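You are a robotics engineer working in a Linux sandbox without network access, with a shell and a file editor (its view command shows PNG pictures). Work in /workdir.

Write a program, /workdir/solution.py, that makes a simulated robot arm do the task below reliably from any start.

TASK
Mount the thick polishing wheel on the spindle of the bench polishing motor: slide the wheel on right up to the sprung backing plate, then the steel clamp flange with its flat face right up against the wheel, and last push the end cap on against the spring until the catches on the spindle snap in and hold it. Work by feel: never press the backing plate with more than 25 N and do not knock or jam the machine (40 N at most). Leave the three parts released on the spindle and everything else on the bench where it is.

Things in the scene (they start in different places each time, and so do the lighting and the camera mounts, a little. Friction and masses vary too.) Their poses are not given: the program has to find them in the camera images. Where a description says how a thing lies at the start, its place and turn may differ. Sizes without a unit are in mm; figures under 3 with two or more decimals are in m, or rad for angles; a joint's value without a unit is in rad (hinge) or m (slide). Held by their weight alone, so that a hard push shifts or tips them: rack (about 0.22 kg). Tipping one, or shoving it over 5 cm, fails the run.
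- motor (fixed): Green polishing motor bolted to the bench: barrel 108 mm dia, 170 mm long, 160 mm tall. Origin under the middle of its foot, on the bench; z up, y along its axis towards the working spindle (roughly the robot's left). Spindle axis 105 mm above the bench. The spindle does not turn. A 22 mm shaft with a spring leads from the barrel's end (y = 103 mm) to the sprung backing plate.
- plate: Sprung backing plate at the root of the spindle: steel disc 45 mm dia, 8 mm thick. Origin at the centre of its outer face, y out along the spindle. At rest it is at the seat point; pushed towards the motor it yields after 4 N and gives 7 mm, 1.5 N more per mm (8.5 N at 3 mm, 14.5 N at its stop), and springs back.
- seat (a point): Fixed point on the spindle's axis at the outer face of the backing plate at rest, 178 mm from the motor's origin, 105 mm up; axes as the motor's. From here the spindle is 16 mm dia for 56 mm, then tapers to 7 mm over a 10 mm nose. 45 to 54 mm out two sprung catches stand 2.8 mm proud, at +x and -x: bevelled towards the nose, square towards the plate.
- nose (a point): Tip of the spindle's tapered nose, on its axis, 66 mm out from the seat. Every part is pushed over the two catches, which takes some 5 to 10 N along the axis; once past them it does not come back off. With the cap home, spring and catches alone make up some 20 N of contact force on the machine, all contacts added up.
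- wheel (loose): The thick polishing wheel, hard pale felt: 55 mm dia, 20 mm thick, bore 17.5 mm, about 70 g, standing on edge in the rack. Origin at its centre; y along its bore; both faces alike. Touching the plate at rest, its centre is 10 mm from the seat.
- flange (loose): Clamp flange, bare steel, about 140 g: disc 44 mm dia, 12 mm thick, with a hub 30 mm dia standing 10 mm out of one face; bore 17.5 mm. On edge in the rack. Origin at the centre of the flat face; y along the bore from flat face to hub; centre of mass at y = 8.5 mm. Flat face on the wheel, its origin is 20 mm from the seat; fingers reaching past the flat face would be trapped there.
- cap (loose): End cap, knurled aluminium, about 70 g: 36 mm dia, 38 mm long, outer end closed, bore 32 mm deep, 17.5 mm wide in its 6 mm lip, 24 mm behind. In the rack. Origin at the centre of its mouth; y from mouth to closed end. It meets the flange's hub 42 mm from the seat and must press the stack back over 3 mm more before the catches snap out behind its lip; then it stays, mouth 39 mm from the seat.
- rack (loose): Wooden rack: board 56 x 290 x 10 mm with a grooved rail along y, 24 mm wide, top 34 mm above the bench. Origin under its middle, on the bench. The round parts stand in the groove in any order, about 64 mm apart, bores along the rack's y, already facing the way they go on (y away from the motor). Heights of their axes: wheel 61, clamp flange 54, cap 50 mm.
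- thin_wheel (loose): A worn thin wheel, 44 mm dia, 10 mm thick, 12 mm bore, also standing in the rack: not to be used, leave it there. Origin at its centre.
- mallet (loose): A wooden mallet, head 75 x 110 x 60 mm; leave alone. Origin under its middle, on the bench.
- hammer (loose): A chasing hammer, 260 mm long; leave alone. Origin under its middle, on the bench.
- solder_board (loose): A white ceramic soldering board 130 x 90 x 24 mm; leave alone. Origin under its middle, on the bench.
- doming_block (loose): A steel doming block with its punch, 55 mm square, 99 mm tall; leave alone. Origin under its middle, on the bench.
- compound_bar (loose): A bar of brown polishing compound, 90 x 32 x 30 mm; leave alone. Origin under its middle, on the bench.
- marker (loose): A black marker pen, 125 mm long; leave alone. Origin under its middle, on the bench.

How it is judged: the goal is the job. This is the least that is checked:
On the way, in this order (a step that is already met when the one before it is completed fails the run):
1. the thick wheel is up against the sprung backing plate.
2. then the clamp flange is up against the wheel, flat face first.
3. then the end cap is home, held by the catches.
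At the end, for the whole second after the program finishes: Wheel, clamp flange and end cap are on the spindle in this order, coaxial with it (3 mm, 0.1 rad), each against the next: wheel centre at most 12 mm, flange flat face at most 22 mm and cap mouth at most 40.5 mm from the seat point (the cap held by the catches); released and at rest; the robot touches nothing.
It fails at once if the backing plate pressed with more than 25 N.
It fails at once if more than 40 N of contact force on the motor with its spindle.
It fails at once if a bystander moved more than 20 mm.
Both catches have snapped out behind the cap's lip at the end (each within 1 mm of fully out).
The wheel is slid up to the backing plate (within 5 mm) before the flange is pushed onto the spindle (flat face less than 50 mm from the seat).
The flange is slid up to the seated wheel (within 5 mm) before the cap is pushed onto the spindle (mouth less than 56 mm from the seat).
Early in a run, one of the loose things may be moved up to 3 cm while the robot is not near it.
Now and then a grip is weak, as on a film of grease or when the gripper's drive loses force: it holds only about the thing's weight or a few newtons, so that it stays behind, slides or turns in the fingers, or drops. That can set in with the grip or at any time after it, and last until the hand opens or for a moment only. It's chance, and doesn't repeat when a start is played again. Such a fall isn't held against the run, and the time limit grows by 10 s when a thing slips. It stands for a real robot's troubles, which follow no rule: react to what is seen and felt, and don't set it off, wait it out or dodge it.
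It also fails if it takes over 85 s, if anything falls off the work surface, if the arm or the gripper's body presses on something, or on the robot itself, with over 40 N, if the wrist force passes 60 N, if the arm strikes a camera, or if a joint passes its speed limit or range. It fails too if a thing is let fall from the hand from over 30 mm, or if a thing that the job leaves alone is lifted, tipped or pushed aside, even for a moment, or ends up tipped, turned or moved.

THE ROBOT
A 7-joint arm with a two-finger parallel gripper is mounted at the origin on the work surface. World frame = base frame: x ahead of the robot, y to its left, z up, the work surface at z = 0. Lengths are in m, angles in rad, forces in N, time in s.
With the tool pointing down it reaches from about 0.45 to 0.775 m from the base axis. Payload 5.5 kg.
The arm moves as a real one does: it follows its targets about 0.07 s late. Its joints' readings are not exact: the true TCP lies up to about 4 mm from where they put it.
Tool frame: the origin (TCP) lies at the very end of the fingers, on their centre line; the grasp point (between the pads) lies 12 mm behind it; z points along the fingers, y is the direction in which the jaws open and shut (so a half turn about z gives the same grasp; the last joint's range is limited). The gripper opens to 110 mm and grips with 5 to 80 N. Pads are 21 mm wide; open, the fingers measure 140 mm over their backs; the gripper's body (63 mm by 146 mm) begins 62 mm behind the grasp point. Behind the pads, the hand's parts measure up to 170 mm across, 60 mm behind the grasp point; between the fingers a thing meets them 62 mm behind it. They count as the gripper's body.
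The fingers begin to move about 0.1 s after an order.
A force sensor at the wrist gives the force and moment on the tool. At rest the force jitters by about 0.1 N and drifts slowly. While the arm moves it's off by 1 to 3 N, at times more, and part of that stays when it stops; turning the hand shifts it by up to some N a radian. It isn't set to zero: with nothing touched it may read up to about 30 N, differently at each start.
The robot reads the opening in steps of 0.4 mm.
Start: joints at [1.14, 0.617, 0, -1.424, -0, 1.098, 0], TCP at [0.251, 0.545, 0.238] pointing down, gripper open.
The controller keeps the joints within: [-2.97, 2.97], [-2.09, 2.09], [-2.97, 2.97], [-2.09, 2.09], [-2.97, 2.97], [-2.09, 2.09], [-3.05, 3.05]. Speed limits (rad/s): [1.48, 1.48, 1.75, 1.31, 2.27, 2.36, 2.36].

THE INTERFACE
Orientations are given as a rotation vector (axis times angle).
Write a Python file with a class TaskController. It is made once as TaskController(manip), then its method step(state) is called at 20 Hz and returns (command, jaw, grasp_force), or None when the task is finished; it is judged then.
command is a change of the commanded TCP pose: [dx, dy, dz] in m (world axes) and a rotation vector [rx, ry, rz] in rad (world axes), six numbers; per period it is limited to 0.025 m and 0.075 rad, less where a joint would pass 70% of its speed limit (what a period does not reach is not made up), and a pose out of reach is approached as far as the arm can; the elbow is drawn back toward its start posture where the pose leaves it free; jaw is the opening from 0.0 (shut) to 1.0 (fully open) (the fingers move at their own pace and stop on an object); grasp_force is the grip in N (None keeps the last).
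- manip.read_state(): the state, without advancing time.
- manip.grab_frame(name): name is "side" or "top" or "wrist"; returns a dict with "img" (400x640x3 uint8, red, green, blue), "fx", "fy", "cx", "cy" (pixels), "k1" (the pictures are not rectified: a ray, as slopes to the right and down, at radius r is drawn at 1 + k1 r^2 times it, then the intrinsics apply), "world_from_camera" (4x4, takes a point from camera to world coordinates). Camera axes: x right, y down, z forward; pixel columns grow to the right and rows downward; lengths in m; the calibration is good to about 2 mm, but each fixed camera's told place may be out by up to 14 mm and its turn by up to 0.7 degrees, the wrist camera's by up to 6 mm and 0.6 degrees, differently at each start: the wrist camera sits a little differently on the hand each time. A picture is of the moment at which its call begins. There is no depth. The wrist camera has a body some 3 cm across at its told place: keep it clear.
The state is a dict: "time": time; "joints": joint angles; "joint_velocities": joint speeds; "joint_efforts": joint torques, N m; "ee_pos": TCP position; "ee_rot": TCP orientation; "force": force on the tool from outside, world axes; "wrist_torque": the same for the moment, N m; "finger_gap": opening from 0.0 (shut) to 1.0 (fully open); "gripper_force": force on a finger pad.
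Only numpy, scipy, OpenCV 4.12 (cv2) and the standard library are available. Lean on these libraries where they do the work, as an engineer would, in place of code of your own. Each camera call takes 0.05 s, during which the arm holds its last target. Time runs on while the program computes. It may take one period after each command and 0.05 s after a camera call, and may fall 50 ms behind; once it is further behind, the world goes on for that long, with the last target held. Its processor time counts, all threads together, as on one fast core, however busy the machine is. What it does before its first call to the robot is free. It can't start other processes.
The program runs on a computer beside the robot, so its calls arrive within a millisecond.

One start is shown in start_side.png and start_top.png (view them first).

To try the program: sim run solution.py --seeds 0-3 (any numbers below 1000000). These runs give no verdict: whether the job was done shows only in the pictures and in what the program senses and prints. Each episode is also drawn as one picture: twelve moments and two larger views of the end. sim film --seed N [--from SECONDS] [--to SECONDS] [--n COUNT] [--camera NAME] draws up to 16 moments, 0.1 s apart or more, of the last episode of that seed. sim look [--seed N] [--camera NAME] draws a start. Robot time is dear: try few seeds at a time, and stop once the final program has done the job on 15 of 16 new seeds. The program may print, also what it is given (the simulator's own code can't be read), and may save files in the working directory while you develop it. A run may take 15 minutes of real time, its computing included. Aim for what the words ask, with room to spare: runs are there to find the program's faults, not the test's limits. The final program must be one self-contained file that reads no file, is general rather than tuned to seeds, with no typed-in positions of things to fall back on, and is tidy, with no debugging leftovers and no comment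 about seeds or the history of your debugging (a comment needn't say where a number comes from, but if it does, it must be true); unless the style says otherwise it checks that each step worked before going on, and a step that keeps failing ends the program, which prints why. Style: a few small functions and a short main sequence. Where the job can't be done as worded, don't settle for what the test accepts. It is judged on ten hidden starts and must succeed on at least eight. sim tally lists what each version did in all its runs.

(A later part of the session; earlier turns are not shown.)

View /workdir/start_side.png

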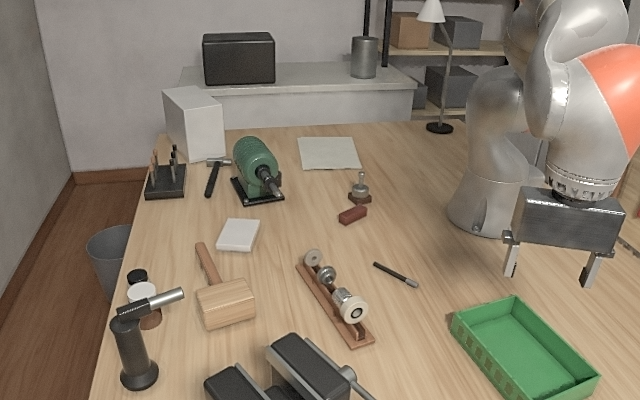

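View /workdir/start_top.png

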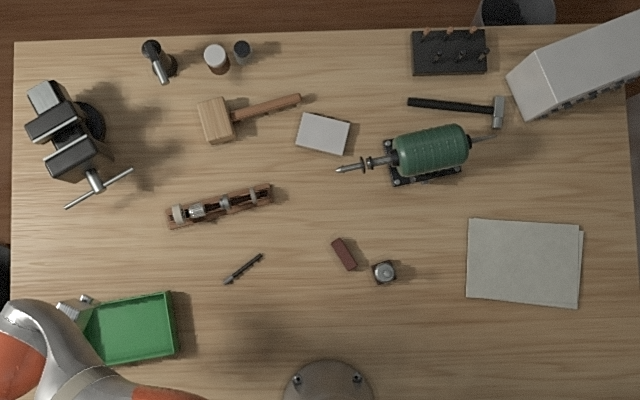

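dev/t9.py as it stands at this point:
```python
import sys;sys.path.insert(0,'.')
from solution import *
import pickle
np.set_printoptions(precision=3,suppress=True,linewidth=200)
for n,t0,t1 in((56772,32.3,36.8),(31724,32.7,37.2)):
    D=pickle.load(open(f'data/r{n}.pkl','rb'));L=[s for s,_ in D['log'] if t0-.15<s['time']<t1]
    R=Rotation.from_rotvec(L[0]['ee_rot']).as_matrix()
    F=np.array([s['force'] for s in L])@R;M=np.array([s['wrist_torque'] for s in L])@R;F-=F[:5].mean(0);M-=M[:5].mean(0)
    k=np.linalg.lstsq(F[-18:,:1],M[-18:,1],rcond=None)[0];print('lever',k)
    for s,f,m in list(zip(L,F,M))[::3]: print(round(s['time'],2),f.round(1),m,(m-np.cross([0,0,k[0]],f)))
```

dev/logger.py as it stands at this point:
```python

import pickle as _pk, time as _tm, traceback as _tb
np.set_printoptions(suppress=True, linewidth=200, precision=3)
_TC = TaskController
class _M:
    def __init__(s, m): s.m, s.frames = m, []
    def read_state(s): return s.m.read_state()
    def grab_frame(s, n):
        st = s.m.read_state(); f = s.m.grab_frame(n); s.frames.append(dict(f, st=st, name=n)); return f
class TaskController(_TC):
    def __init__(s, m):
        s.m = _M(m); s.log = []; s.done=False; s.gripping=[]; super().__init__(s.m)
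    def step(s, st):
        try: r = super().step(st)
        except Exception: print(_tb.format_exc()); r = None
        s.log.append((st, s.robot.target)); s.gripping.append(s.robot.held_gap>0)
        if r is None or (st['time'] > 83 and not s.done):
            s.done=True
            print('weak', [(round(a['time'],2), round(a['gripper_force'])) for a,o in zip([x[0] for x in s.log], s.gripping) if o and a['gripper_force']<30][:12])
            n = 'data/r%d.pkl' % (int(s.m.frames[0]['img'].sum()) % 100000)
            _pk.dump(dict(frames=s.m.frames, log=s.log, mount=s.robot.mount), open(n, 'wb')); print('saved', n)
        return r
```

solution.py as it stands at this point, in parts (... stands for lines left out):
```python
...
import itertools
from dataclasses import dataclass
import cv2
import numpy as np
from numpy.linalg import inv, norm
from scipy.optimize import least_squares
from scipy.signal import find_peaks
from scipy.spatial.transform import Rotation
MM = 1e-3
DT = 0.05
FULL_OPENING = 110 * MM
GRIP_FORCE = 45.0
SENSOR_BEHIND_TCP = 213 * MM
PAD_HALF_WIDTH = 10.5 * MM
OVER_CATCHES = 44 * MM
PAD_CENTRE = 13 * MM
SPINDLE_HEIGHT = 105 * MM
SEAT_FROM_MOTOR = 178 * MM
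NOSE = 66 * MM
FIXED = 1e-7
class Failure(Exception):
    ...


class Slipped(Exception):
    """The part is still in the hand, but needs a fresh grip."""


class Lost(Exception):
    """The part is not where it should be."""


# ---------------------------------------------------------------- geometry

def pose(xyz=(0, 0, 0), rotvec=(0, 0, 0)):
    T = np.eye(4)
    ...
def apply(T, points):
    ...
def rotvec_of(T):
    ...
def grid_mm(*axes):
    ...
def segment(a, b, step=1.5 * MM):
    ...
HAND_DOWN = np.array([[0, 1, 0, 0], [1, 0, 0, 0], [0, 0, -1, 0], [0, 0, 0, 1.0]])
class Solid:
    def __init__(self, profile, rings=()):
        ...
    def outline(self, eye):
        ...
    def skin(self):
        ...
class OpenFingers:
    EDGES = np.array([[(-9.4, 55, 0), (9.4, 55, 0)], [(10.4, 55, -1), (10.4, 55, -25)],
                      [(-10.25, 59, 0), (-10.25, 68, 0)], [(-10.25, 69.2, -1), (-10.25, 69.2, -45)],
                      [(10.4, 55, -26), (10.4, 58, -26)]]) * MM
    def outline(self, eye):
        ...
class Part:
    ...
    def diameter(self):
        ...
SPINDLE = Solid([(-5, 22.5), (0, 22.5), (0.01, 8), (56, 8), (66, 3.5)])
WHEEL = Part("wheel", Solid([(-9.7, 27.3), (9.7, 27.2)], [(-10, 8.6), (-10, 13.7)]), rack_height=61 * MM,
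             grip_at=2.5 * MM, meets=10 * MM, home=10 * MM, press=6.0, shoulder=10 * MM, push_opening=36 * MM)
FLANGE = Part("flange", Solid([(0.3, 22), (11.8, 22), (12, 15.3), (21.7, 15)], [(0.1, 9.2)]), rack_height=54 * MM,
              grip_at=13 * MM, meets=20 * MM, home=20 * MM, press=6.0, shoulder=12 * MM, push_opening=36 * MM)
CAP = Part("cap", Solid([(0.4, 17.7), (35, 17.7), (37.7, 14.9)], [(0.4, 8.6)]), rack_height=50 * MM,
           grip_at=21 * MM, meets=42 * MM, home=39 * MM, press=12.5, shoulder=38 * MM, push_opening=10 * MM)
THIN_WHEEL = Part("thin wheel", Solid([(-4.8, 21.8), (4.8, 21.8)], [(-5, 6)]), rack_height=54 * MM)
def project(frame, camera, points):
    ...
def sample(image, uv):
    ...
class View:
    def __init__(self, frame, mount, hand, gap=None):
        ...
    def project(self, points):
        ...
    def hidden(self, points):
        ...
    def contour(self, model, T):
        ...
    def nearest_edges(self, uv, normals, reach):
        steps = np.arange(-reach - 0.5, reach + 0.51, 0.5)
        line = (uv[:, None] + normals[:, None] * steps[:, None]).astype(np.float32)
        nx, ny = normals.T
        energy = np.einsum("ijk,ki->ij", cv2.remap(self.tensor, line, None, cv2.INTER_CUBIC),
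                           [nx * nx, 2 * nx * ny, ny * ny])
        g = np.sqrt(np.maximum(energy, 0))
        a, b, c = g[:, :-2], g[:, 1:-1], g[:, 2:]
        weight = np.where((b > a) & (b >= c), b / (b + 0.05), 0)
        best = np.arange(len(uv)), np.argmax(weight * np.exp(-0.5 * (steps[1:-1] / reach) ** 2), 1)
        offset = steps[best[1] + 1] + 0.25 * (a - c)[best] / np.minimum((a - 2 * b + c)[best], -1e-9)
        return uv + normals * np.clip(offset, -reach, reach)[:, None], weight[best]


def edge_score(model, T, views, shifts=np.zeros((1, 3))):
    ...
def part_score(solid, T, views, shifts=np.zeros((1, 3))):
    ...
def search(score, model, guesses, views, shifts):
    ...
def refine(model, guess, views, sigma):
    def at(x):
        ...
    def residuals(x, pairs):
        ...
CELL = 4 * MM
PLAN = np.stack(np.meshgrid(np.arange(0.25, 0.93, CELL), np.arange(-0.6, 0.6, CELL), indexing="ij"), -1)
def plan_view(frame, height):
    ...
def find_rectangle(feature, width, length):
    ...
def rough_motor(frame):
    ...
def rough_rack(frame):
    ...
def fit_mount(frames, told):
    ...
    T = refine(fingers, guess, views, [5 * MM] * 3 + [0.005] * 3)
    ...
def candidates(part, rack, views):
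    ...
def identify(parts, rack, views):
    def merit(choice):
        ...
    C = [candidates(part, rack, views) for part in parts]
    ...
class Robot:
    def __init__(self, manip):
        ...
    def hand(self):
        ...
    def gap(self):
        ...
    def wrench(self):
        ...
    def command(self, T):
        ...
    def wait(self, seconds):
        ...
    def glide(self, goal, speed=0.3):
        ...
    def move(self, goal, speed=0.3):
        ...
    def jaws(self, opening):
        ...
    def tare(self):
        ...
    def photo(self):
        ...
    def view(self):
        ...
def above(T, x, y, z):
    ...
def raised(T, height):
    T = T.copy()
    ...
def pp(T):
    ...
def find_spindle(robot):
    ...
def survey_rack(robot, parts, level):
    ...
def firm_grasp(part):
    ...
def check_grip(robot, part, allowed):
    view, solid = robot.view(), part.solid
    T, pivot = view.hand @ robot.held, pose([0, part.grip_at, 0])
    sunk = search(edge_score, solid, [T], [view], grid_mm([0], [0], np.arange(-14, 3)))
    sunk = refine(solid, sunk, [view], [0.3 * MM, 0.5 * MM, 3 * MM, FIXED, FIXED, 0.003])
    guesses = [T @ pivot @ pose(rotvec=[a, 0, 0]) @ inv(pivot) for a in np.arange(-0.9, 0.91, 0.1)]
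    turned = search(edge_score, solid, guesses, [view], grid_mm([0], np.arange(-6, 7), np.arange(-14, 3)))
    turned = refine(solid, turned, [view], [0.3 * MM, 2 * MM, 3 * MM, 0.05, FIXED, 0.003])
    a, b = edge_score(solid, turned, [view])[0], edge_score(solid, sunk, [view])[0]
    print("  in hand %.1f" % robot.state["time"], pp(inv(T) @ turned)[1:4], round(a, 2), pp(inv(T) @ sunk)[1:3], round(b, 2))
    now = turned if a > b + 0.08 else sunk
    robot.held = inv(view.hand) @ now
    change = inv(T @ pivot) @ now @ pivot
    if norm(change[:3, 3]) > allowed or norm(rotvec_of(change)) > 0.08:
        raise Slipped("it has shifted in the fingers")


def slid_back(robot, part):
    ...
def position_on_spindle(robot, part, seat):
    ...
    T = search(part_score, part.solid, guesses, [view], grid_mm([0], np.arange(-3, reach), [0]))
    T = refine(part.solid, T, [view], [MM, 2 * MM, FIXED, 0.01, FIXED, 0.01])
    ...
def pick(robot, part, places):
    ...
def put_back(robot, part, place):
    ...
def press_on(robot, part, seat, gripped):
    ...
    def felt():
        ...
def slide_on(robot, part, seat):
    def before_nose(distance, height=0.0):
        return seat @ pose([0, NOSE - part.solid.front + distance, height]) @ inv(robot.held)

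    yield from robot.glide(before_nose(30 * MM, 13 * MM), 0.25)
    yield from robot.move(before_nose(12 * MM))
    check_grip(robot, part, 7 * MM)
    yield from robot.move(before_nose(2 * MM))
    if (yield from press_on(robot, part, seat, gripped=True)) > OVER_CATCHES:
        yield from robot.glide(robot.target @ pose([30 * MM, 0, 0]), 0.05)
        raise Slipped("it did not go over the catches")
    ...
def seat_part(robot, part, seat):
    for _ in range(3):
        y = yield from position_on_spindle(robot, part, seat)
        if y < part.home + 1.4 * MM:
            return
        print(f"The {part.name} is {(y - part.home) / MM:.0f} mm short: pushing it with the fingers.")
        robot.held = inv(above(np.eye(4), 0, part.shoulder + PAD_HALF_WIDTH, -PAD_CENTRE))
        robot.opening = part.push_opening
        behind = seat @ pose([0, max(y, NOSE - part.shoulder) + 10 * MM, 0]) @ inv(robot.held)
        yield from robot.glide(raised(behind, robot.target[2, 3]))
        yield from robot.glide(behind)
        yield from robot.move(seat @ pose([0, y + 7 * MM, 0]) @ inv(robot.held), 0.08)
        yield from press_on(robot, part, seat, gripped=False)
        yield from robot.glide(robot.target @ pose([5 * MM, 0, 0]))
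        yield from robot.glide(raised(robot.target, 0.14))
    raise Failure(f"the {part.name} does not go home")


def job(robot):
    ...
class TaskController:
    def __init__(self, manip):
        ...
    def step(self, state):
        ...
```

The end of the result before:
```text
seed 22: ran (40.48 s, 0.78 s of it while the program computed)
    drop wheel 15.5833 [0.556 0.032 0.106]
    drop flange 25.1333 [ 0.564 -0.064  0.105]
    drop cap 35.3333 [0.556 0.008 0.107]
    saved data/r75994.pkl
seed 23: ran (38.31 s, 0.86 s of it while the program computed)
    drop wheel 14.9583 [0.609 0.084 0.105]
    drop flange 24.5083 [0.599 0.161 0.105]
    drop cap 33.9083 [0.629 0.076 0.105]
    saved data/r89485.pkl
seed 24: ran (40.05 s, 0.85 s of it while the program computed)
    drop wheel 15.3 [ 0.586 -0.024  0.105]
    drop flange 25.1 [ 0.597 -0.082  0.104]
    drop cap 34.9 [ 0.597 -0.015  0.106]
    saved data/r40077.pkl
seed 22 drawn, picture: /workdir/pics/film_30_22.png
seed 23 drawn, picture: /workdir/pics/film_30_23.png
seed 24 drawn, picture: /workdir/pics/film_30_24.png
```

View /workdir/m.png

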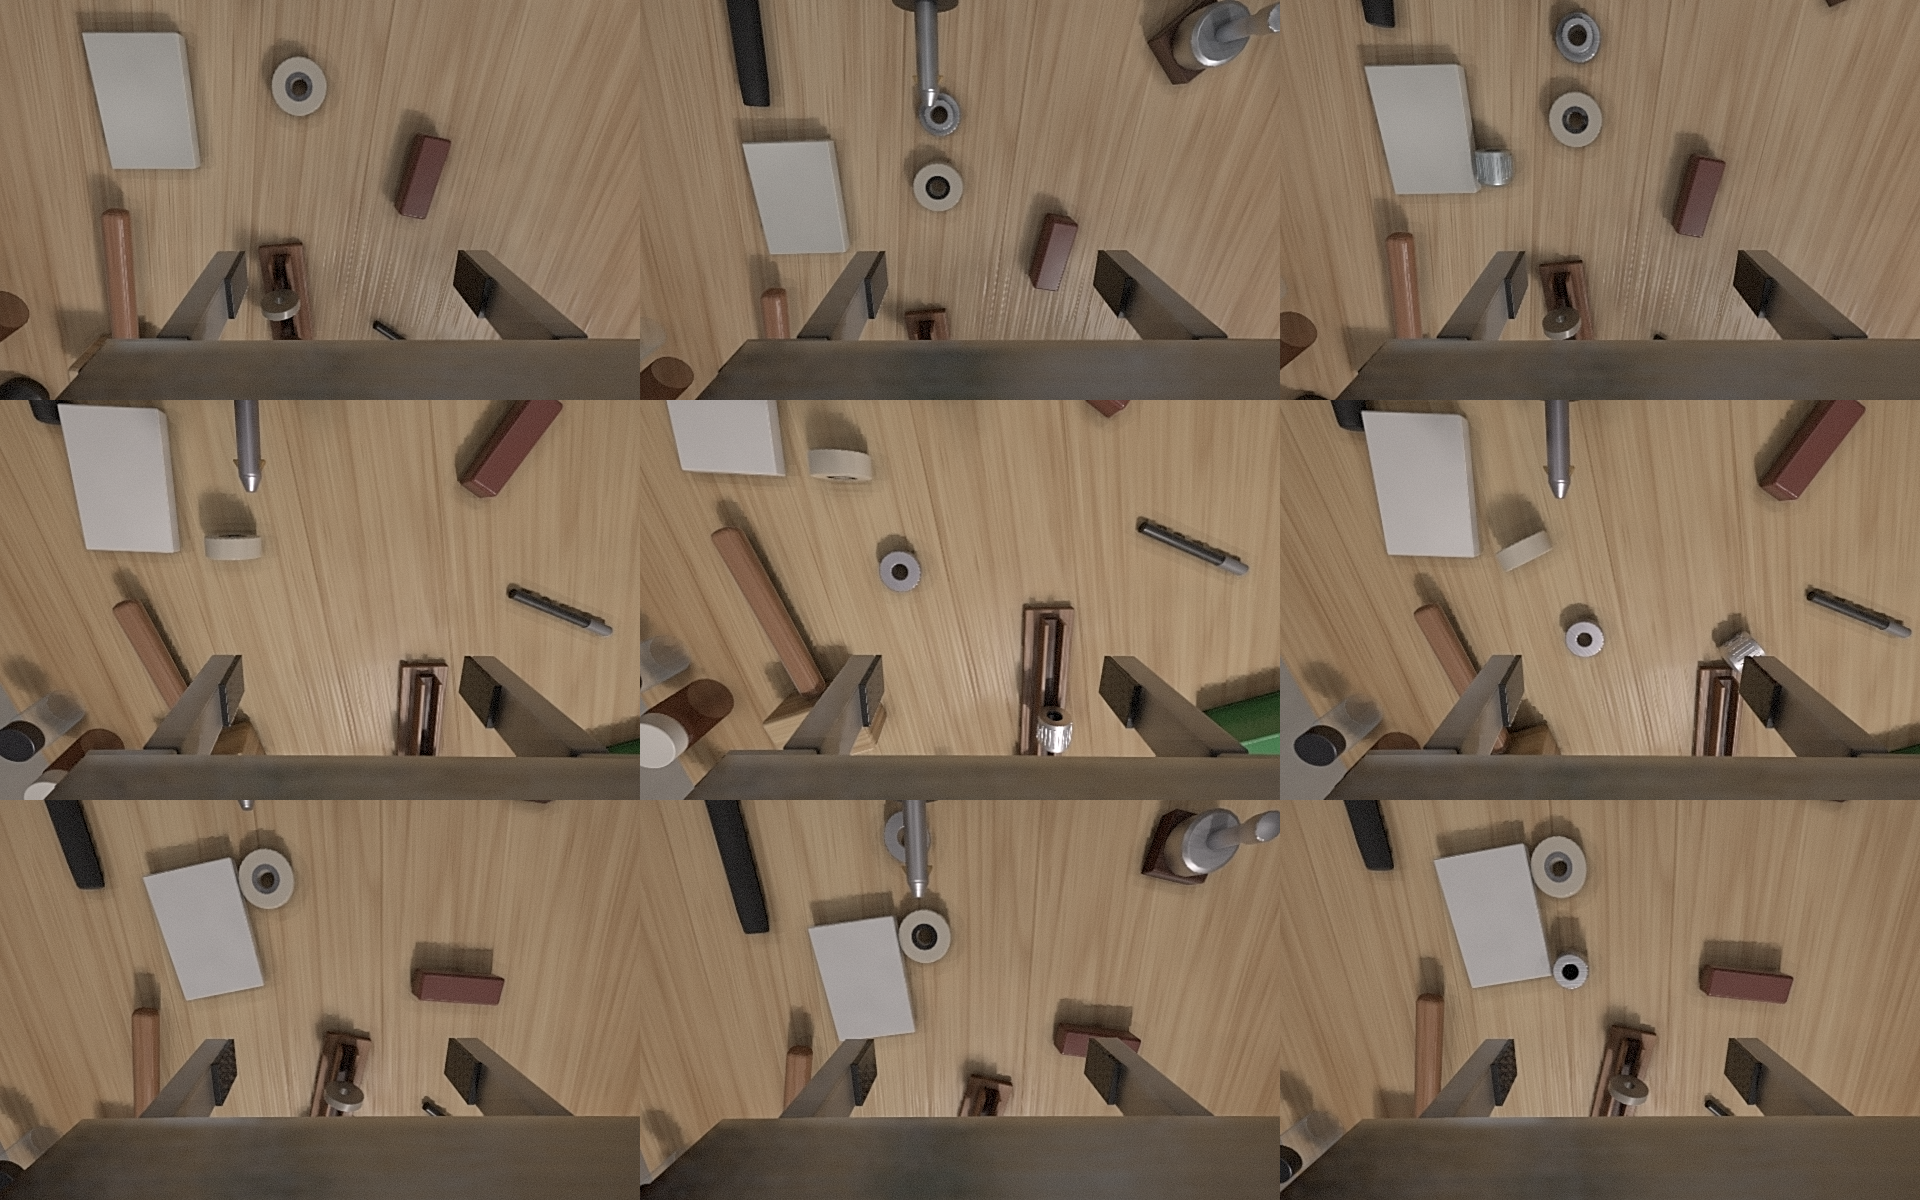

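```bash
cd /workdir; cp solution.py dev/v2.py; cat > solution.py <<'E'
"""Mount the polishing wheel, clamp flange and end cap on the motor's spindle.

The top camera gives rough places. The wrist camera, calibrated on the fingers,
fits the known outlines of the spindle and the parts. Each part is slid on by feel,
and the result is checked by camera.

Poses are 4x4 matrices. The seat and every part have y along the bore, away from
the motor, and z up. Lengths are in m unless a name or comment says mm.
"""
import itertools
from dataclasses import dataclass

import cv2
import numpy as np
from numpy.linalg import inv, norm
from scipy.optimize import least_squares
from scipy.signal import find_peaks
from scipy.spatial.transform import Rotation

MM = 1e-3
PERIOD = 0.05
ATTEMPTS = 4

FULL_OPENING = 110 * MM
FINGER_ROOM = 26 * MM        # opening beyond a part's diameter to pass around it
PAD_CENTRE = 13 * MM         # behind the TCP
PAD_HALF_WIDTH = 10.5 * MM
SENSOR_BEHIND_TCP = 213 * MM
GRIP_FORCE = 45.0
CLEAR_OF_RACK = 110 * MM     # TCP height at which a held part passes over the others

SPINDLE_HEIGHT = 105 * MM
SEAT_FROM_MOTOR = 178 * MM
NOSE = 66 * MM               # from the seat
OVER_CATCHES = 44 * MM       # with its front face this near the seat a part can be let go
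PUSH_LIMIT = 16.0            # N along the spindle
TWIST_LIMIT = 0.3            # N m: more than this and a tilted bore is binding

FIXED = 1e-7                 # spread of a coordinate that a fit must leave alone


class Failure(Exception):
    """The job cannot go on."""


class Slipped(Exception):
    """The part is still in the hand but needs a fresh grip."""


class Lost(Exception):
    """The part is not where it should be."""


# ---------------------------------------------------------------- geometry

def pose(xyz=(0, 0, 0), rotvec=(0, 0, 0)):
    T = np.eye(4)
    T[:3, :3] = Rotation.from_rotvec(rotvec).as_matrix()
    T[:3, 3] = xyz
    return T


def apply(T, points):
    return points @ T[:3, :3].T + T[:3, 3]


def rotvec_of(T):
    return Rotation.from_matrix(T[:3, :3]).as_rotvec()


def at_height(T, z):
    return pose([0, 0, z - T[2, 3]]) @ T


def hand_over(T, x, y, z):
    """Hand pointing down at a point of frame T: jaws across the bore, camera on the motor's side."""
    return T @ pose([x, y, z], np.pi * np.sqrt([0.5, 0.5, 0]))


def grid_mm(xs, ys, zs):
    return np.stack(np.meshgrid(xs, ys, zs, indexing="ij"), -1).reshape(-1, 3) * MM


def segment(a, b, step):
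    """Points and tangents along a straight edge."""
    n = max(1, int(norm(b - a) / step))
    return a + np.outer((np.arange(n) + 0.5) / n, b - a), np.tile((b - a) / norm(b - a), (n, 1))


class Solid:
    """A body turned about y: its (y, radius) profile and further circles on its faces, in mm."""

    def __init__(self, profile, circles=()):
        self.profile = np.array(profile) * MM
        self.circles = np.vstack([self.profile, np.reshape(circles, (-1, 2)) * MM])
        self.front, self.back = self.profile[[0, -1], 0]
        self.diameter = 2 * self.profile[:, 1].max()

    def outline(self, eye):
        """Points and tangents of the circles and silhouette lines that can be seen from eye."""
        curves = []
        for y, r in self.circles:
            a = np.linspace(0, 2 * np.pi, int(2 * np.pi * r / (2.5 * MM)), endpoint=False)
            curves.append((np.c_[r * np.cos(a), 0 * a + y, r * np.sin(a)], np.c_[-np.sin(a), 0 * a, np.cos(a)]))
        for (y0, r0), (y1, r1) in zip(self.profile, self.profile[1:]):
            cosine = (r0 + (r1 - r0) / (y1 - y0) * (eye[1] - y0)) / np.hypot(eye[0], eye[2])
            if y1 - y0 > 3 * MM and abs(cosine) < 1:
                for a in np.arctan2(eye[2], eye[0]) + np.arccos(cosine) * np.array([-1, 1]):
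                    ends = [np.array([r * np.cos(a), y, r * np.sin(a)]) for y, r in ((y0, r0), (y1, r1))]
                    curves.append(segment(*ends, 1.5 * MM))
        points, tangents = map(np.vstack, zip(*curves))
        rays = (eye - points) / norm(eye - points, axis=1, keepdims=True)
        sight = points[:, None] + rays[:, None] * np.geomspace(MM, 70 * MM, 24)[:, None]
        radius = np.interp(sight[..., 1], *self.profile.T, left=0, right=0)
        seen = (np.hypot(sight[..., 0], sight[..., 2]) >= radius - 0.15 * MM).all(1)
        return points[seen], tangents[seen]

    def crown(self):
        """Points spread over the top of the body."""
        y, a = np.meshgrid(np.linspace(self.front + 2 * MM, self.back - 2 * MM, 8), [-0.4, 0, 0.4])
        r = np.interp(y, *self.profile.T)
        return np.c_[(r * np.sin(a)).ravel(), y.ravel(), (r * np.cos(a)).ravel()]


class OpenFingers:
    """The edges of the fully open fingers that the wrist camera sees, in the tool frame."""

    EDGES = MM * np.array([[(-9.4, 55, 0), (9.4, 55, 0)], [(10.4, 55, -1), (10.4, 55, -25)],
                           [(10.4, 55, -26), (10.4, 58, -26)], [(-10.25, 59, 0), (-10.25, 68, 0)],
                           [(-10.25, 69.2, -1), (-10.25, 69.2, -45)]])

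    def outline(self, _eye):
        both = np.vstack([self.EDGES, self.EDGES * [1, -1, 1]])
        return map(np.vstack, zip(*(segment(a, b, MM) for a, b in both)))


@dataclass(frozen=True)
class Part:
    name: str
    solid: Solid
    rack_height: float
    grip_at: float = 0.0       # y on the part of the pads' centre
    meets: float = 0.0         # distance from the seat at which it meets the spring
    home: float = 0.0          # distance from the seat when mounted
    press: float = 0.0         # force that shows it is there
    shoulder: float = 0.0      # y on the part of the rear face that fingers can push on
    push_opening: float = 0.0  # opening for that push


# The profiles lie a little inside the nominal sizes, because the edges are rounded.
SPINDLE = Solid([(-5, 22.5), (0, 22.5), (0.01, 8), (56, 8), (66, 3.5)])
WHEEL = Part("wheel", Solid([(-9.7, 27.3), (9.7, 27.2)], [(-10, 8.6), (-10, 13.7)]),
             rack_height=61 * MM, grip_at=2.5 * MM, meets=10 * MM, home=10 * MM, press=6.0,
             shoulder=10 * MM, push_opening=36 * MM)
FLANGE = Part("flange", Solid([(0.3, 22), (11.8, 22), (12, 15.3), (21.7, 15)], [(0.1, 9.2)]),
              rack_height=54 * MM, grip_at=13 * MM, meets=20 * MM, home=20 * MM, press=6.0,
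              shoulder=12 * MM, push_opening=36 * MM)
CAP = Part("cap", Solid([(0.4, 17.7), (35, 17.7), (37.7, 14.9)], [(0.4, 8.6)]),
           rack_height=50 * MM, grip_at=21 * MM, meets=42 * MM, home=39 * MM, press=12.5,
           shoulder=38 * MM, push_opening=10 * MM)
THIN_WHEEL = Part("thin wheel", Solid([(-4.8, 21.8), (4.8, 21.8)], [(-5, 6)]), rack_height=54 * MM)


# ---------------------------------------------------------------- top camera

CELL = 4 * MM
PLAN = np.stack(np.meshgrid(np.arange(0.25, 0.93, CELL), np.arange(-0.6, 0.6, CELL), indexing="ij"), -1)


def project(frame, camera, points):
    local = (points - camera[:3, 3]) @ camera[:3, :3]
    slopes = local[..., :2] / np.maximum(local[..., 2:], MM)
    slopes = slopes * (1 + frame["k1"] * (slopes[..., :1] ** 2 + slopes[..., 1:] ** 2))
    return slopes * [frame["fx"], frame["fy"]] + [frame["cx"], frame["cy"]]


def plan_view(frame, height):
    """Red, green and blue of the picture, resampled on a level plane over the bench."""
    points = np.dstack([PLAN, np.full(PLAN.shape[:2], height)])
    uv = project(frame, frame["world_from_camera"], points).astype(np.float32)
    return cv2.split(cv2.remap(frame["img"], uv, None, cv2.INTER_LINEAR).astype(np.float32) + 4)


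def find_rectangle(feature, width, length):
    """Pose of the rectangle in which the feature stands out most from its surroundings."""
    x, y = np.mgrid[-45:46, -45:46] * CELL
    found = []
    for yaw in np.arange(-0.6, 0.61, 0.04):
        outside = np.maximum(abs(x * np.cos(yaw) + y * np.sin(yaw)) - width / 2,
                             abs(y * np.cos(yaw) - x * np.sin(yaw)) - length / 2)
        inner = np.clip(0.5 - outside / CELL, 0, 1)
        border = np.clip(0.5 - (outside - 20 * MM) / CELL, 0, 1) - inner
        response = cv2.filter2D(feature.astype(np.float32), -1, inner / inner.sum() - border / border.sum())
        _, score, _, (column, row) = cv2.minMaxLoc(response)
        found.append((score, yaw, row, column))
    _, yaw, row, column = max(found)
    return pose([*PLAN[row, column], 0], [0, 0, yaw])


def rough_seat(frame):
    """The motor's barrel is a dull green rectangle."""
    r, g, b = plan_view(frame, SPINDLE_HEIGHT)
    motor = find_rectangle((g > 1.08 * r) & (g < 1.43 * b), 108 * MM, 170 * MM)
    return motor @ pose([0, SEAT_FROM_MOTOR, SPINDLE_HEIGHT])


def rough_rack(frame):
    """The rack is redder than the bench, and light parts alternate with its dark groove."""
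    r, g, b = plan_view(frame, 35 * MM)
    red, light, run = np.log(r / g), np.log(r + g + b), np.ones((1, 13), np.uint8)
    ripple = cv2.morphologyEx(light, cv2.MORPH_CLOSE, run) - cv2.morphologyEx(light, cv2.MORPH_OPEN, run)
    feature = 0.6 * np.clip((red - np.median(red)) / 0.1, 0, 1) + np.clip(ripple / 0.8, 0, 1)
    return find_rectangle(feature, 56 * MM, 290 * MM)


# ---------------------------------------------------------------- wrist camera

class View:
    """A wrist picture with its pose, its colour edges and its pale (felt or metal) areas."""

    def __init__(self, frame, mount, hand, gap=None):
        self.frame, self.hand, self.gap, self.camera = frame, hand, gap, hand @ mount
        r, g, b = cv2.split(cv2.GaussianBlur(frame["img"].astype(np.float32), (0, 0), 0.7))
        grey = (r + g + b) / 3
        warmth = (r - b) / (grey + 20)
        channels = cv2.merge([grey / (cv2.blur(grey, (21, 21)) + 20), 2 * warmth, 2 * (r - g) / (grey + 20)])
        gx, gy = (cv2.Sobel(channels, cv2.CV_32F, *order, scale=1 / 8) for order in ((1, 0), (0, 1)))
        self.tensor = cv2.merge([cv2.transform(p, np.ones((1, 3))) for p in (gx * gx, gx * gy, gy * gy)])
        xx, xy, yy = cv2.split(cv2.GaussianBlur(self.tensor, (0, 0), 0.8))
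        self.directions = cv2.merge([(xx - yy) / (xx + yy + 0.0025), 2 * xy / (xx + yy + 0.0025)])
        wood, light = np.median(warmth[::8, ::8]), np.median(grey[::8, ::8])
        self.pale = np.clip((wood - warmth - 0.05) / 0.1, 0, 1) * np.clip((grey / light - 0.35) / 0.15, 0, 1)
        self.size = np.array(grey.shape[::-1])

    def project(self, points):
        return project(self.frame, self.camera, points)

    def sample(self, image, points):
        uv = np.clip(np.rint(self.project(points)).astype(int), 0, self.size - 1)
        return image[uv[..., 1], uv[..., 0]]

    def sees(self, points):
        """Whether points are in the picture and not behind the fingers or the gripper's body."""
        uv = self.project(points)
        inside = ((uv > 4) & (uv < self.size - 5)).all(1)
        if self.gap is None:
            return inside
        half = self.gap / 2 / MM + 0.5
        boxes = MM * np.array([[(-12, half, -80), (12, half + 16, 1)], [(-12, -half - 16, -80), (12, -half, 1)],
                               [(-21, -90, -200), (33, 90, -71)]])
        local, eye = apply(inv(self.hand), points), apply(inv(self.hand), self.camera[:3, 3])
        crossings = (boxes[:, :, None] - local) / (eye - local)
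        enter, leave = crossings.min(1).max(-1), crossings.max(1).min(-1)
        return inside & ~((enter < leave) & (leave > 0)).any(0)

    def contour(self, model, T):
        """Visible outline of a model at pose T: model points, their pixels and their normals."""
        points, tangents = model.outline(apply(inv(T), self.camera[:3, 3]))
        uv = self.project(apply(T, points))
        along = self.project(apply(T, points + 0.1 * MM * tangents)) - uv
        normals = along[:, ::-1] * [1, -1] / (norm(along, axis=1, keepdims=True) + 1e-12)
        seen = self.sees(apply(T, points))
        return points[seen], uv[seen], normals[seen]

    def nearest_edges(self, uv, normals, reach):
        """Sub-pixel place and weight of the best edge within reach pixels along each normal."""
        steps = np.arange(-reach - 0.5, reach + 0.51, 0.5)
        lines = (uv[:, None] + normals[:, None] * steps[:, None]).astype(np.float32)
        nx, ny = normals.T
        tensor = cv2.remap(self.tensor, lines, None, cv2.INTER_CUBIC)
        strength = np.sqrt(np.maximum(np.einsum("ijk,ki->ij", tensor, [nx * nx, 2 * nx * ny, ny * ny]), 0))
        a, b, c = strength[:, :-2], strength[:, 1:-1], strength[:, 2:]
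        weight = np.where((b > a) & (b >= c), b / (b + 0.05), 0)
        best = np.arange(len(uv)), np.argmax(weight * np.exp(-0.5 * (steps[1:-1] / reach) ** 2), 1)
        offset = steps[best[1] + 1] + 0.25 * (a - c)[best] / np.minimum((a - 2 * b + c)[best], -1e-9)
        return uv + normals * np.clip(offset, -reach, reach)[:, None], weight[best]


NO_SHIFT = np.zeros((1, 3))


def edge_score(model, T, views, shifts=NO_SHIFT):
    """How well (up to 1) the outline lies on edges, for each shift in the model's own axes."""
    total, count = np.zeros(len(shifts)), 20
    for view in views:
        points, _, normals = view.contour(model, T)
        nx, ny = normals.T
        directions = view.sample(view.directions, apply(T, points + shifts[:, None]))
        total += np.einsum("ijk,kj->i", directions, [nx * nx - ny * ny, 2 * nx * ny])
        count += len(points)
    return total / count


def part_score(solid, T, views, shifts=NO_SHIFT):
    """The edge score, discounted where the body does not look like felt or metal."""
    crown = solid.crown()
    pale = [view.sample(view.pale, apply(T, crown[view.sees(apply(T, crown))] + shifts[:, None])) for view in views]
    pale = np.hstack(pale)
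    return edge_score(solid, T, views, shifts) * pale.sum(1) / max(pale.shape[1], len(crown))


def search(score, model, guesses, views, shifts):
    scores = np.array([score(model, T, views, shifts) for T in guesses])
    guess, shift = np.unravel_index(scores.argmax(), scores.shape)
    return guesses[guess] @ pose(shifts[shift])


def refine(model, guess, views, spread):
    """Pull an outline onto the nearest edges; spread is the doubt in the guess's six coordinates."""
    def moved(x):
        return guess @ pose(*(x * spread).reshape(2, 3))

    def residuals(x, matches):
        T = moved(x)
        return np.concatenate([weight * ((view.project(apply(T, points)) - edges) * normals).sum(1)
                               for view, points, normals, edges, weight in matches] + [0.5 * x])

    x = np.zeros(6)
    for reach in (4, 3, 2, 1.5):
        contours = [(view, *view.contour(model, moved(x))) for view in views]
        matches = [(view, points, normals, *view.nearest_edges(uv, normals, reach))
                   for view, points, uv, normals in contours if len(points)]
        x = least_squares(residuals, x, args=(matches,), loss="cauchy", f_scale=reach / 6, max_nfev=4).x
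    return moved(x)


def fit_mount(frames, told):
    """The camera's true pose on the hand, from where it sees the open fingers."""
    views, fingers = [View(frame, told, np.eye(4)) for frame in frames], OpenFingers()
    T = search(edge_score, fingers, [np.eye(4)], views, grid_mm(*[np.arange(-7.5, 8, 1.5)] * 3))
    T = refine(fingers, T, views, [5 * MM] * 3 + [0.005] * 3)
    if edge_score(fingers, T, views)[0] < 0.45:
        raise Failure("the wrist camera does not show the fingers")
    return inv(T) @ told


def rack_candidates(part, rack, views):
    """The four places along the rack that look most like the part, as (score, pose)."""
    across, along = np.arange(-40, 41, 2), np.arange(-20, 20, 2)
    shifts = grid_mm(across, along, [0])
    scores, places = [], []
    for y in np.arange(-140, 141, 40) * MM:
        T = rack @ pose([0, y, part.rack_height])
        score = part_score(part.solid, T, views, shifts).reshape(len(across), len(along))
        scores.extend(score.max(0))
        places.extend(apply(T, shifts[score.argmax(0) * len(along) + np.arange(len(along))]))
    peaks = sorted(find_peaks(np.pad(scores, 1, constant_values=-1), distance=10)[0] - 1, key=lambda k: -scores[k])
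    return [(scores[k], pose(places[k], rotvec_of(rack))) for k in peaks[:4]]


def identify(parts, rack, views):
    """A place for each part, no two the same, all turned along the row that they form."""
    def merit(choice):
        crowded = any(norm(a[:2, 3] - b[:2, 3]) < 30 * MM for (_, a), (_, b) in itertools.combinations(choice, 2))
        return sum(score for score, _ in choice) - crowded

    best = max(itertools.product(*(rack_candidates(part, rack, views) for part in parts)), key=merit)
    found = {part: refine(part.solid, T, views, [5 * MM, 5 * MM, FIXED, FIXED, FIXED, 0.02])
             for part, (_, T) in zip(parts, best)}
    for part, T in found.items():
        if part_score(part.solid, T, views)[0] < 0.22:
            raise Failure(f"the {part.name} is not standing in the rack")
    x, y = np.array([T[:2, 3] for T in found.values()]).T
    yaw = -np.arctan(np.polyfit(y, x, 1)[0])
    return {part: pose(T[:3, 3], [0, 0, yaw]) for part, T in found.items()}


# ---------------------------------------------------------------- the robot

class Robot:
    """Motions are generators that yield one command per control period."""

    def __init__(self, manip):
        self.manip = manip
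        self.state = manip.read_state()
        self.target = self.hand()
        self.opening = FULL_OPENING
        self.mount = None     # the wrist camera in the tool frame
        self.held = None      # the part in the tool frame
        self.least_gap = 0.0  # if the fingers close further than this, the part is gone
        self.zero = None      # force and moment read with nothing touched

    def hand(self):
        return pose(self.state["ee_pos"], self.state["ee_rot"])

    def gap(self):
        return self.state["finger_gap"] * FULL_OPENING

    def wrench(self):
        return np.array([self.state["force"], self.state["wrist_torque"]])

    def felt(self, frame):
        """Force on the part and moment about it since the last tare, in a frame's axes."""
        force, moment = self.wrench() - self.zero
        lever = self.hand()[:3, :3] @ (self.held[:3, 3] + [0, 0, SENSOR_BEHIND_TCP])
        return force @ frame[:3, :3], (moment - np.cross(lever, force)) @ frame[:3, :3]

    def photo(self):
        self.state = self.manip.read_state()
        return self.manip.grab_frame("wrist"), self.hand()

    def view(self):
        frame, hand = self.photo()
        return View(frame, self.mount, hand, self.gap())

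    def command(self, T):
        if self.gap() < self.least_gap:
            raise Lost("has slid out of the fingers")
        change = np.r_[T[:3, 3] - self.target[:3, 3], rotvec_of(T @ inv(self.target))]
        self.target = T
        return change, self.opening / FULL_OPENING, GRIP_FORCE

    def wait(self, seconds):
        for _ in range(round(seconds / PERIOD)):
            yield self.command(self.target)

    def tare(self):
        readings = []
        for _ in range(4):
            yield self.command(self.target)
            readings.append(self.wrench())
        self.zero = np.mean(readings, 0)

    def glide(self, goal, speed=0.3):
        """A smooth straight move that does not wait for the arm to settle."""
        start, start_force = self.target, self.state["force"]
        shift, turn = goal[:3, 3] - start[:3, 3], rotvec_of(goal @ inv(start))
        if turn[2] > 2.6:  # the last joint has room for a half turn only the other way round
            turn *= 1 - 2 * np.pi / norm(turn)
        seconds = max(1.5 * norm(shift) / speed, 1.15 * norm(turn), 2 * np.sqrt(norm(shift)), PERIOD)
        for u in np.linspace(0, 1, int(np.ceil(seconds / PERIOD)) + 1)[1:]:
            if norm(self.state["force"] - start_force) > 20:
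                raise Failure("the hand has run into something")
            u = u * u * (3 - 2 * u)
            T = pose(rotvec=u * turn) @ start
            T[:3, 3] = start[:3, 3] + u * shift
            yield self.command(T)

    def move(self, goal, speed=0.3):
        """Glide, settle, and make up whatever the controller's speed limits cut off."""
        for _ in range(ATTEMPTS):
            yield from self.glide(goal, speed)
            yield from self.wait(0.25)
            error = inv(goal) @ self.hand()
            if norm(error[:3, 3]) < 0.7 * MM and norm(rotvec_of(error)) < 0.005:
                return
            yield from self.wait(0.2)
            self.target = self.hand()
        raise Failure("the arm cannot reach a pose that it needs")

    def rise(self, height, speed=0.3):
        yield from self.glide(at_height(self.target, max(height, self.target[2, 3])), speed)

    def jaws(self, opening):
        self.opening, self.least_gap = opening, 0.0
        yield from self.wait(0.2)
        for _ in range(20):
            before = self.gap()
            yield from self.wait(0.1)
            if abs(self.gap() - before) < 0.5 * MM:
                return


# ---------------------------------------------------------------- looking

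def find_seat(robot):
    """Calibrate the wrist camera and triangulate the spindle from three views."""
    rough = rough_seat(robot.manip.grab_frame("top"))
    first, hand = robot.photo()
    yield from robot.glide(hand_over(rough, 0.045, 0.07, 0.095))
    photos = []
    for side in (0.045, -0.045):
        yield from robot.move(hand_over(rough, side, 0.07, 0.045))
        photos.append(robot.photo())
    robot.mount = fit_mount([first] + [frame for frame, _ in photos], inv(hand) @ first["world_from_camera"])
    views = [View(frame, robot.mount, hand, FULL_OPENING) for frame, hand in photos]
    guesses = [rough @ pose([0, 0, z], [0, 0, yaw]) for yaw in (-0.07, 0, 0.07) for z in (-2 * MM, 2 * MM)]
    seat = search(edge_score, SPINDLE, guesses, views, grid_mm(np.arange(-40, 41, 2), np.arange(-36, 37, 2), [0]))
    spread = [5 * MM, 5 * MM, 3 * MM, 0.001, FIXED, 0.04]
    seat = refine(SPINDLE, seat, views, spread)
    if edge_score(SPINDLE, seat, views)[0] < 0.35:
        raise Failure("the spindle is not to be seen")
    yield from robot.move(hand_over(seat, 0, 0.09, -0.005))
    return refine(SPINDLE, seat, views + [robot.view()], spread)


def survey_rack(robot, rack, parts):
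    yield from robot.rise(0.16)
    views = []
    for x, y in ((0.02, 0), (-0.02, 0.07)):
        yield from robot.move(hand_over(rack, x, y, 0.19))
        views.append(robot.view())
    return identify(parts, rack, views)


def sight_in_rack(robot, part, place):
    """The part's exact pose, from just above the place where it was last seen."""
    yield from robot.move(at_height(hand_over(place, 0, part.grip_at + 0.02, 0), CLEAR_OF_RACK))
    views = [robot.view()]
    T = search(part_score, part.solid, [place], views, grid_mm(np.arange(-8, 9), np.arange(-8, 9), [0]))
    T = refine(part.solid, T, views, [3 * MM, 3 * MM, FIXED, FIXED, FIXED, 0.005])
    if part_score(part.solid, T, views)[0] < 0.27:
        raise Lost("is not where it was seen")
    return T


def fit_along(solid, T, views, axis, offsets_mm, score=edge_score):
    """The best fit that moving along one of the part's own axes can give."""
    T = search(score, solid, [T], views, np.outer(offsets_mm, np.eye(3)[axis]) * MM)
    spread = np.array([0.5 * MM, FIXED, FIXED, FIXED, FIXED, FIXED])
    spread[axis] = 2 * MM
    return refine(solid, T, views, spread)


def check_grip(robot, part):
    """Update the part's pose in the hand. Returns how far it has slid and turned since the last look."""
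    views, solid, pads = [robot.view()], part.solid, pose([0, part.grip_at, 0])
    T = views[0].hand @ robot.held
    sunk = fit_along(solid, T, views, 2, np.arange(-14, 3))
    guesses = [T @ pads @ pose(rotvec=[pitch, 0, 0]) @ inv(pads) for pitch in np.arange(-0.9, 0.91, 0.1)]
    turned = search(edge_score, solid, guesses, views, grid_mm([0], np.arange(-6, 7), np.arange(-14, 3)))
    turned = refine(solid, turned, views, [0.3 * MM, 2 * MM, 3 * MM, 0.05, FIXED, FIXED])
    now = turned if edge_score(solid, turned, views)[0] > edge_score(solid, sunk, views)[0] + 0.12 else sunk
    change = inv(T @ pads) @ now @ pads
    robot.held = robot.held @ pads @ pose(change[:3, 3] * [0, 1, 1], rotvec_of(change)) @ inv(pads)
    return norm(change[1:3, 3]), norm(rotvec_of(change))


def slid_back(robot, part):
    """How far the spindle has pushed the part back between the pads; 0 unless it clearly has."""
    view, shifts = robot.view(), grid_mm([0], np.arange(-1.5, 9, 0.5), [0])
    scores = edge_score(part.solid, view.hand @ robot.held, [view], shifts)
    clearly = scores.max() > scores[shifts[:, 1] < 1.8 * MM].max() + 0.08
    return shifts[scores.argmax(), 1] if clearly else 0.0


def distance_from_seat(robot, part, seat):
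    yield from robot.move(hand_over(seat, 0, part.home + 0.095, 0.035))
    views, hanging = [robot.view()], seat @ pose([0, part.home, -0.5 * MM])
    offsets = np.arange(-3, (NOSE - part.solid.front - part.home) / MM - 10)
    T = fit_along(part.solid, hanging, views, 1, offsets, part_score)
    if part_score(part.solid, T, views)[0] < 0.17:
        raise Failure(f"the {part.name} is not on the spindle")
    return (inv(seat) @ T)[1, 3]


# ---------------------------------------------------------------- handling

def pick(robot, part, place):
    grasp = hand_over(place, 0, part.grip_at, -PAD_CENTRE)
    yield from robot.glide(at_height(grasp, 0.095))
    yield from robot.move(grasp, 0.15)
    yield from robot.jaws(part.solid.diameter - 9 * MM)  # not shut, so that empty fingers spare the spindle
    robot.least_gap = part.solid.diameter - 5 * MM
    view = robot.view()
    standing = fit_along(part.solid, place, [view], 1, np.arange(-3, 3.1, 0.5))
    robot.held = inv(grasp) @ place @ pose([0, (inv(place) @ standing)[1, 3], 0])
    yield from robot.rise(CLEAR_OF_RACK, 0.15)
    yield from robot.wait(0.1)
    slid, turned = check_grip(robot, part)
    if slid > 4.5 * MM or turned > 0.08 or robot.state["gripper_force"] < 0.8 * GRIP_FORCE:
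        raise Slipped("is not held firmly")


def put_back(robot, part, place):
    """Stand the part in the rack again, lowering it until the rail is felt."""
    def over_place(height):
        return pose([0, 0, height]) @ place @ inv(robot.held)

    yield from robot.rise(CLEAR_OF_RACK, 0.15)
    yield from robot.move(at_height(over_place(0), robot.target[2, 3]), 0.25)
    check_grip(robot, part)
    yield from robot.glide(over_place(35 * MM), 0.15)
    yield from robot.move(over_place(5 * MM), 0.15)
    yield from robot.tare()
    for height in np.arange(5, -5, -0.4) * MM:
        if robot.felt(place)[0][2] > 2.5:
            break
        yield robot.command(over_place(height))
    yield from robot.jaws(part.solid.diameter + FINGER_ROOM)
    yield from robot.rise(CLEAR_OF_RACK)


def press_on(robot, part, seat, gripped):
    """Advance until the spring answers, the part slips or it binds; a gripped part yields sideways.

    Returns the distance of its front face from the seat.
    """
    yield from robot.tare()
    at = (inv(seat) @ robot.target @ robot.held)[:3, 3]
    last_look, twists = at[1], [0.0, 0.0]
    while at[1] > part.home - 6 * MM:
        force, moment = robot.felt(seat)
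        twists.append(moment[0] * gripped)
        entering, closing = at[1] + part.solid.front > OVER_CATCHES, at[1] < part.meets + 3.5 * MM
        if force[1] > (part.press if closing else PUSH_LIMIT) or abs(np.median(twists[-3:])) > TWIST_LIMIT:
            break
        on_spring = closing and force[1] > 6
        if gripped and not on_spring and last_look - at[1] > (2 if entering else 4) * MM:
            slip, last_look = pose([0, slid_back(robot, part), 0]), at[1]
            if slip[1, 3]:
                robot.held, at = robot.held @ slip, apply(slip, at)
                break
        sideways = (force - np.clip(force, -0.8, 0.8)) * [gripped, 0, gripped]
        speed = (6 if closing else 18 if entering else 28) * MM
        speed *= np.clip(1 - max(norm(sideways) / 5, (force[1] - 8) / 8), 0.15, 1)
        at = at + 0.05 * MM * sideways - [0, speed * PERIOD, 0]
        yield robot.command(seat @ pose(at) @ inv(robot.held))
    yield from ease_off(robot, seat)
    return at[1] + part.solid.front


def ease_off(robot, seat):
    """Let the spring come back gently before the part is let go."""
    yield from robot.wait(0.15)
    for _ in range(30):
        if robot.felt(seat)[0][1] < 4:
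            return
        yield robot.command(pose(0.2 * MM * seat[:3, 1]) @ robot.target)


def slide_on(robot, part, seat):
    """Carry the part to the nose, slide it over the catches as far as it goes, and let go."""
    def before_nose(distance, height=0.0):
        return seat @ pose([0, NOSE - part.solid.front + distance, height]) @ inv(robot.held)

    yield from robot.glide(before_nose(30 * MM, 15 * MM), 0.25)
    yield from robot.move(before_nose(12 * MM))
    slid, turned = check_grip(robot, part)
    if slid > 6 * MM or turned > 0.08:
        raise Slipped("has shifted in the fingers")
    yield from robot.move(before_nose(2 * MM))
    if (yield from press_on(robot, part, seat, gripped=True)) > OVER_CATCHES:
        yield from robot.glide(pose(35 * MM * seat[:3, 1]) @ robot.target, 0.05)
        raise Slipped("did not go over the catches")
    yield from robot.jaws(part.solid.diameter + FINGER_ROOM)


def push_with_fingers(robot, part, seat, distance):
    """Push a part that hangs on the spindle with the sides of the fingers, which needs no grip."""
    def behind(y):
        return seat @ pose([0, y, 0]) @ inv(robot.held)

    robot.held = inv(hand_over(np.eye(4), 0, part.shoulder + PAD_HALF_WIDTH, -PAD_CENTRE))
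    robot.opening = part.push_opening
    past_nose = behind(max(distance, NOSE - part.shoulder) + 10 * MM)
    yield from robot.glide(at_height(past_nose, robot.target[2, 3]))
    yield from robot.move(past_nose)
    yield from robot.move(behind(distance + 5 * MM), 0.08)
    yield from press_on(robot, part, seat, gripped=False)
    yield from robot.glide(pose(5 * MM * seat[:3, 1]) @ robot.target)
    yield from robot.rise(0.14)


# ---------------------------------------------------------------- the job

def try_to_hang(robot, part, seat, places):
    """One try at taking a part from the rack to the spindle; if it slips it goes back in the rack."""
    robot.opening = part.solid.diameter + FINGER_ROOM
    places[part] = yield from sight_in_rack(robot, part, places[part])
    try:
        yield from pick(robot, part, places[part])
        yield from slide_on(robot, part, seat)
        return True
    except Slipped as what:
        print(f"The {part.name} {what}: putting it back for a fresh grip.")
        yield from put_back(robot, part, places[part])
        return False


def hang_on_spindle(robot, part, seat, rack, places):
    for _ in range(ATTEMPTS):
        try:
            if (yield from try_to_hang(robot, part, seat, places)):
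                del places[part]
                return
        except Lost as what:
            print(f"The {part.name} {what}: looking for it in the rack.")
            yield from robot.jaws(part.solid.diameter + FINGER_ROOM)
            places.update((yield from survey_rack(robot, rack, list(places))))
    raise Failure(f"the {part.name} could not be put on the spindle in {ATTEMPTS} tries")


def make_sure_home(robot, part, seat):
    """Check the released part by camera; only the catches can hold the cap this near the seat."""
    for pushes in range(ATTEMPTS):
        distance = yield from distance_from_seat(robot, part, seat)
        if distance < part.home + 1.3 * MM:
            print(f"The {part.name} is home, {distance / MM:.1f} mm from the seat.")
            return
        if pushes < ATTEMPTS - 1:
            print(f"The {part.name} is {(distance - part.home) / MM:.1f} mm short: pushing it on.")
            yield from push_with_fingers(robot, part, seat, distance)
    raise Failure(f"the {part.name} does not go home")


def job(robot):
    seat = yield from find_seat(robot)
    rack = at_height(rough_rack(robot.manip.grab_frame("top")), seat[2, 3] - SPINDLE_HEIGHT)
    places = yield from survey_rack(robot, rack, [WHEEL, FLANGE, CAP, THIN_WHEEL])
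    for part in (WHEEL, FLANGE, CAP):
        yield from hang_on_spindle(robot, part, seat, rack, places)
        yield from make_sure_home(robot, part, seat)


class TaskController:
    def __init__(self, manip):
        self.robot = Robot(manip)
        self.commands = job(self.robot)

    def step(self, state):
        self.robot.state = state
        try:
            return next(self.commands, None)
        except Failure as reason:
            print(f"Stopped: {reason}.")
            return None
E
sed -i 's/s.robot.held_gap>0/s.robot.least_gap>0/; s/a\[.gripper_force.\]<30\]\[:12\]/a["gripper_force"]<40][:6]/' dev/logger.py
cat > dev/t10.py <<'E'
import sys;sys.path.insert(0,'.')
from solution import *
import solution as S, pickle
np.set_printoptions(precision=1,suppress=True,linewidth=200)
tool=lambda f:pose(f['st']['ee_pos'],f['st']['ee_rot'])
def pp(T): return np.r_[T[:3,3]*1e3,np.degrees(rotvec_of(T))]
class R:
    def view(s): return s.v
names=[95174,39369,56353,44249,66786,91391,1874,89891,51509,60326,86997,50428]
for n in names:
    D=pickle.load(open(f'data/r{n}.pkl','rb'));F=[f for f in D['frames'] if f['name']=='wrist'];T=[f for f in D['frames'] if f['name']=='top']
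    V=lambda f:View(f,D['mount'],tool(f),f['st']['finger_gap']*.11)
    rack=rough_rack(T[1]);views=[V(F[4]),V(F[5])];P=[WHEEL,FLANGE,CAP,THIN_WHEEL]
    print(n,[[round(float(s),2) for s,_ in rack_candidates(p,rack,views)[:2]] for p in P],[round(float(part_score(p.solid,t,views)[0]),2) for p,t in identify(P,rack,views).items()])
    gi=[i for i in range(1,len(F)) if F[i]['st']['gripper_force']>1 and F[i-1]['st']['gripper_force']<1]
    for part,i in zip(P[:3],gi):
        r=R();nom=inv(hand_over(np.eye(4),0,part.grip_at,-PAD_CENTRE));o=''
        for k in(0,1):
            r.held=nom;r.v=V(F[i+k]);s,t=check_grip(r,part);o+=' %.1f/%.1f'%(pp(inv(nom)@r.held)[2],np.degrees(t))
        held=r.held;fp='';tp='';j=i+2
        while F[j]['st']['gripper_force']>1 and abs(F[j]['st']['ee_pos'][2]-.092)<.008:
            r.v=V(F[j]);r.held=held;fp+='%d'%(slid_back(r,part)*1e3);r.held=held@pose([0,-.004,0]);tp+='%d'%(slid_back(r,part)*1e3);j+=1
        print('   ',part.name,o,fp,tp)
E
python3 dev/t10.py
```

```text
95174 [[0.66, 0.12], [0.39, 0.3], [0.38, 0.14], [0.47, 0.36]] [0.67, 0.44, 0.46, 0.48]
    wheel  0.5/0.0 0.7/0.0 0000000000000000000 4444444444444444443
    flange  0.2/0.0 0.3/0.0 00000000000000 44444444444400
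    cap  1.6/0.0 1.4/0.0 000000000 444444358
39369 [[0.56, 0.13], [0.47, 0.26], [0.41, 0.14], [0.52, 0.38]] [0.57, 0.46, 0.48, 0.54]
    wheel  0.3/0.0 0.4/0.0 0000000000000000000 4444444444444444443
    flange  0.7/0.0 0.7/0.0 00000000000000 44444444444430
    cap  -1.2/0.0 -1.3/0.0 00000000000 44444444444
56353 [[0.57, 0.17], [0.46, 0.28], [0.54, 0.16], [0.51, 0.41]] [0.57, 0.5, 0.59, 0.55]
    wheel  0.2/0.0 0.1/0.0 0000000000000000000 4444444444444444443
    flange  0.7/0.0 0.5/0.0 00000000000000 44444444444444
    cap  1.1/0.0 1.6/0.0 00000000000 33343333033
44249 [[0.47, 0.2], [0.42, 0.21], [0.44, 0.08], [0.5, 0.3]] [0.52, 0.48, 0.47, 0.54]
    wheel  0.1/0.0 0.3/0.0 0000000000000000000 4444444444444444443
    flange  0.3/0.0 0.0/0.0 00000000000000 44444444444444
    cap  1.8/0.0 1.7/0.0 0000000000 4444440030
66786 [[0.52, 0.09], [0.44, 0.18], [0.45, 0.16], [0.48, 0.4]] [0.52, 0.47, 0.51, 0.51]
    wheel  0.1/0.0 0.2/0.0 0000000000000000000 4444444444444444444
    flange  0.9/0.0 0.8/0.0 00000000000000 44444444444403
    cap  1.4/0.0 1.5/0.0 00000000000 43400000400
91391 [[0.64, 0.1], [0.46, 0.35], [0.39, 0.1], [0.51, 0.39]] [0.65, 0.48, 0.42, 0.52]
    wheel  -1.9/0.0 -1.8/0.0 0000000000000000000 4444444444444444443
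    flange  1.0/0.0 0.6/0.0 000000000000000 444444444444444
    cap  1.5/0.0 1.6/0.0 00000000000 34333000000
1874 [[0.61, 0.22], [0.41, 0.27], [0.5, 0.12], [0.5, 0.33]] [0.64, 0.42, 0.5, 0.5]
    wheel  0.7/0.0 0.8/0.0 0000000000000000000 4444444444444444444
    flange  0.8/0.0 0.3/0.0 00000000000000 44444444444444
    cap  1.2/0.0 1.4/0.0 0000000000 4333330000
89891 [[0.63, 0.12], [0.34, 0.3], [0.52, 0.11], [0.48, 0.34]] [0.64, 0.32, 0.53, 0.52]
    wheel  0.3/0.0 0.4/0.0 0000000000000000000 4444444444444444433
    flange  0.5/0.0 0.2/0.0 00000000000000 44444444444404
    cap  1.1/0.0 1.2/0.0 00000000000 44433340333
51509 [[0.61, 0.14], [0.41, 0.3], [0.39, 0.18], [0.54, 0.35]] [0.65, 0.47, 0.41, 0.54]
    wheel  0.6/0.0 0.6/0.0 0000000000000000000 4444444444444444444
    flange  0.7/0.0 0.5/0.0 00000000000000 44444444444400
    cap  0.5/0.0 0.8/0.0 00000000000 44443444333
60326 [[0.59, 0.09], [0.35, 0.23], [0.53, 0.13], [0.49, 0.34]] [0.59, 0.25, 0.56, 0.5]
    wheel  0.2/0.0 0.3/0.0 0000000000000000000 4444444444444444434
    flange  0.2/0.0 0.1/0.0 00000000000000 44444444444400
    cap  0.6/0.0 0.3/0.0 0000000000 4444444444
86997 [[0.53, 0.28], [0.42, 0.23], [0.48, 0.11], [0.42, 0.35]] [0.61, 0.47, 0.5, 0.47]
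    wheel  0.3/0.0 0.5/0.0 0000000000000000000 4444444444444444444
    flange  0.6/0.0 0.5/0.0 00000000000000 44444444444400
    cap  1.7/0.0 1.8/0.0 00000000000 33443330333
50428 [[0.64, 0.13], [0.47, 0.29], [0.47, 0.14], [0.44, 0.41]] [0.65, 0.48, 0.52, 0.46]
    wheel  0.3/0.0 0.4/0.0 0000000000000000000 4444444444444444444
    flange  0.8/0.0 0.6/0.0 00000000000000 44444444444443
    cap  1.4/0.0 1.4/0.0 00000000000 44443440300
```

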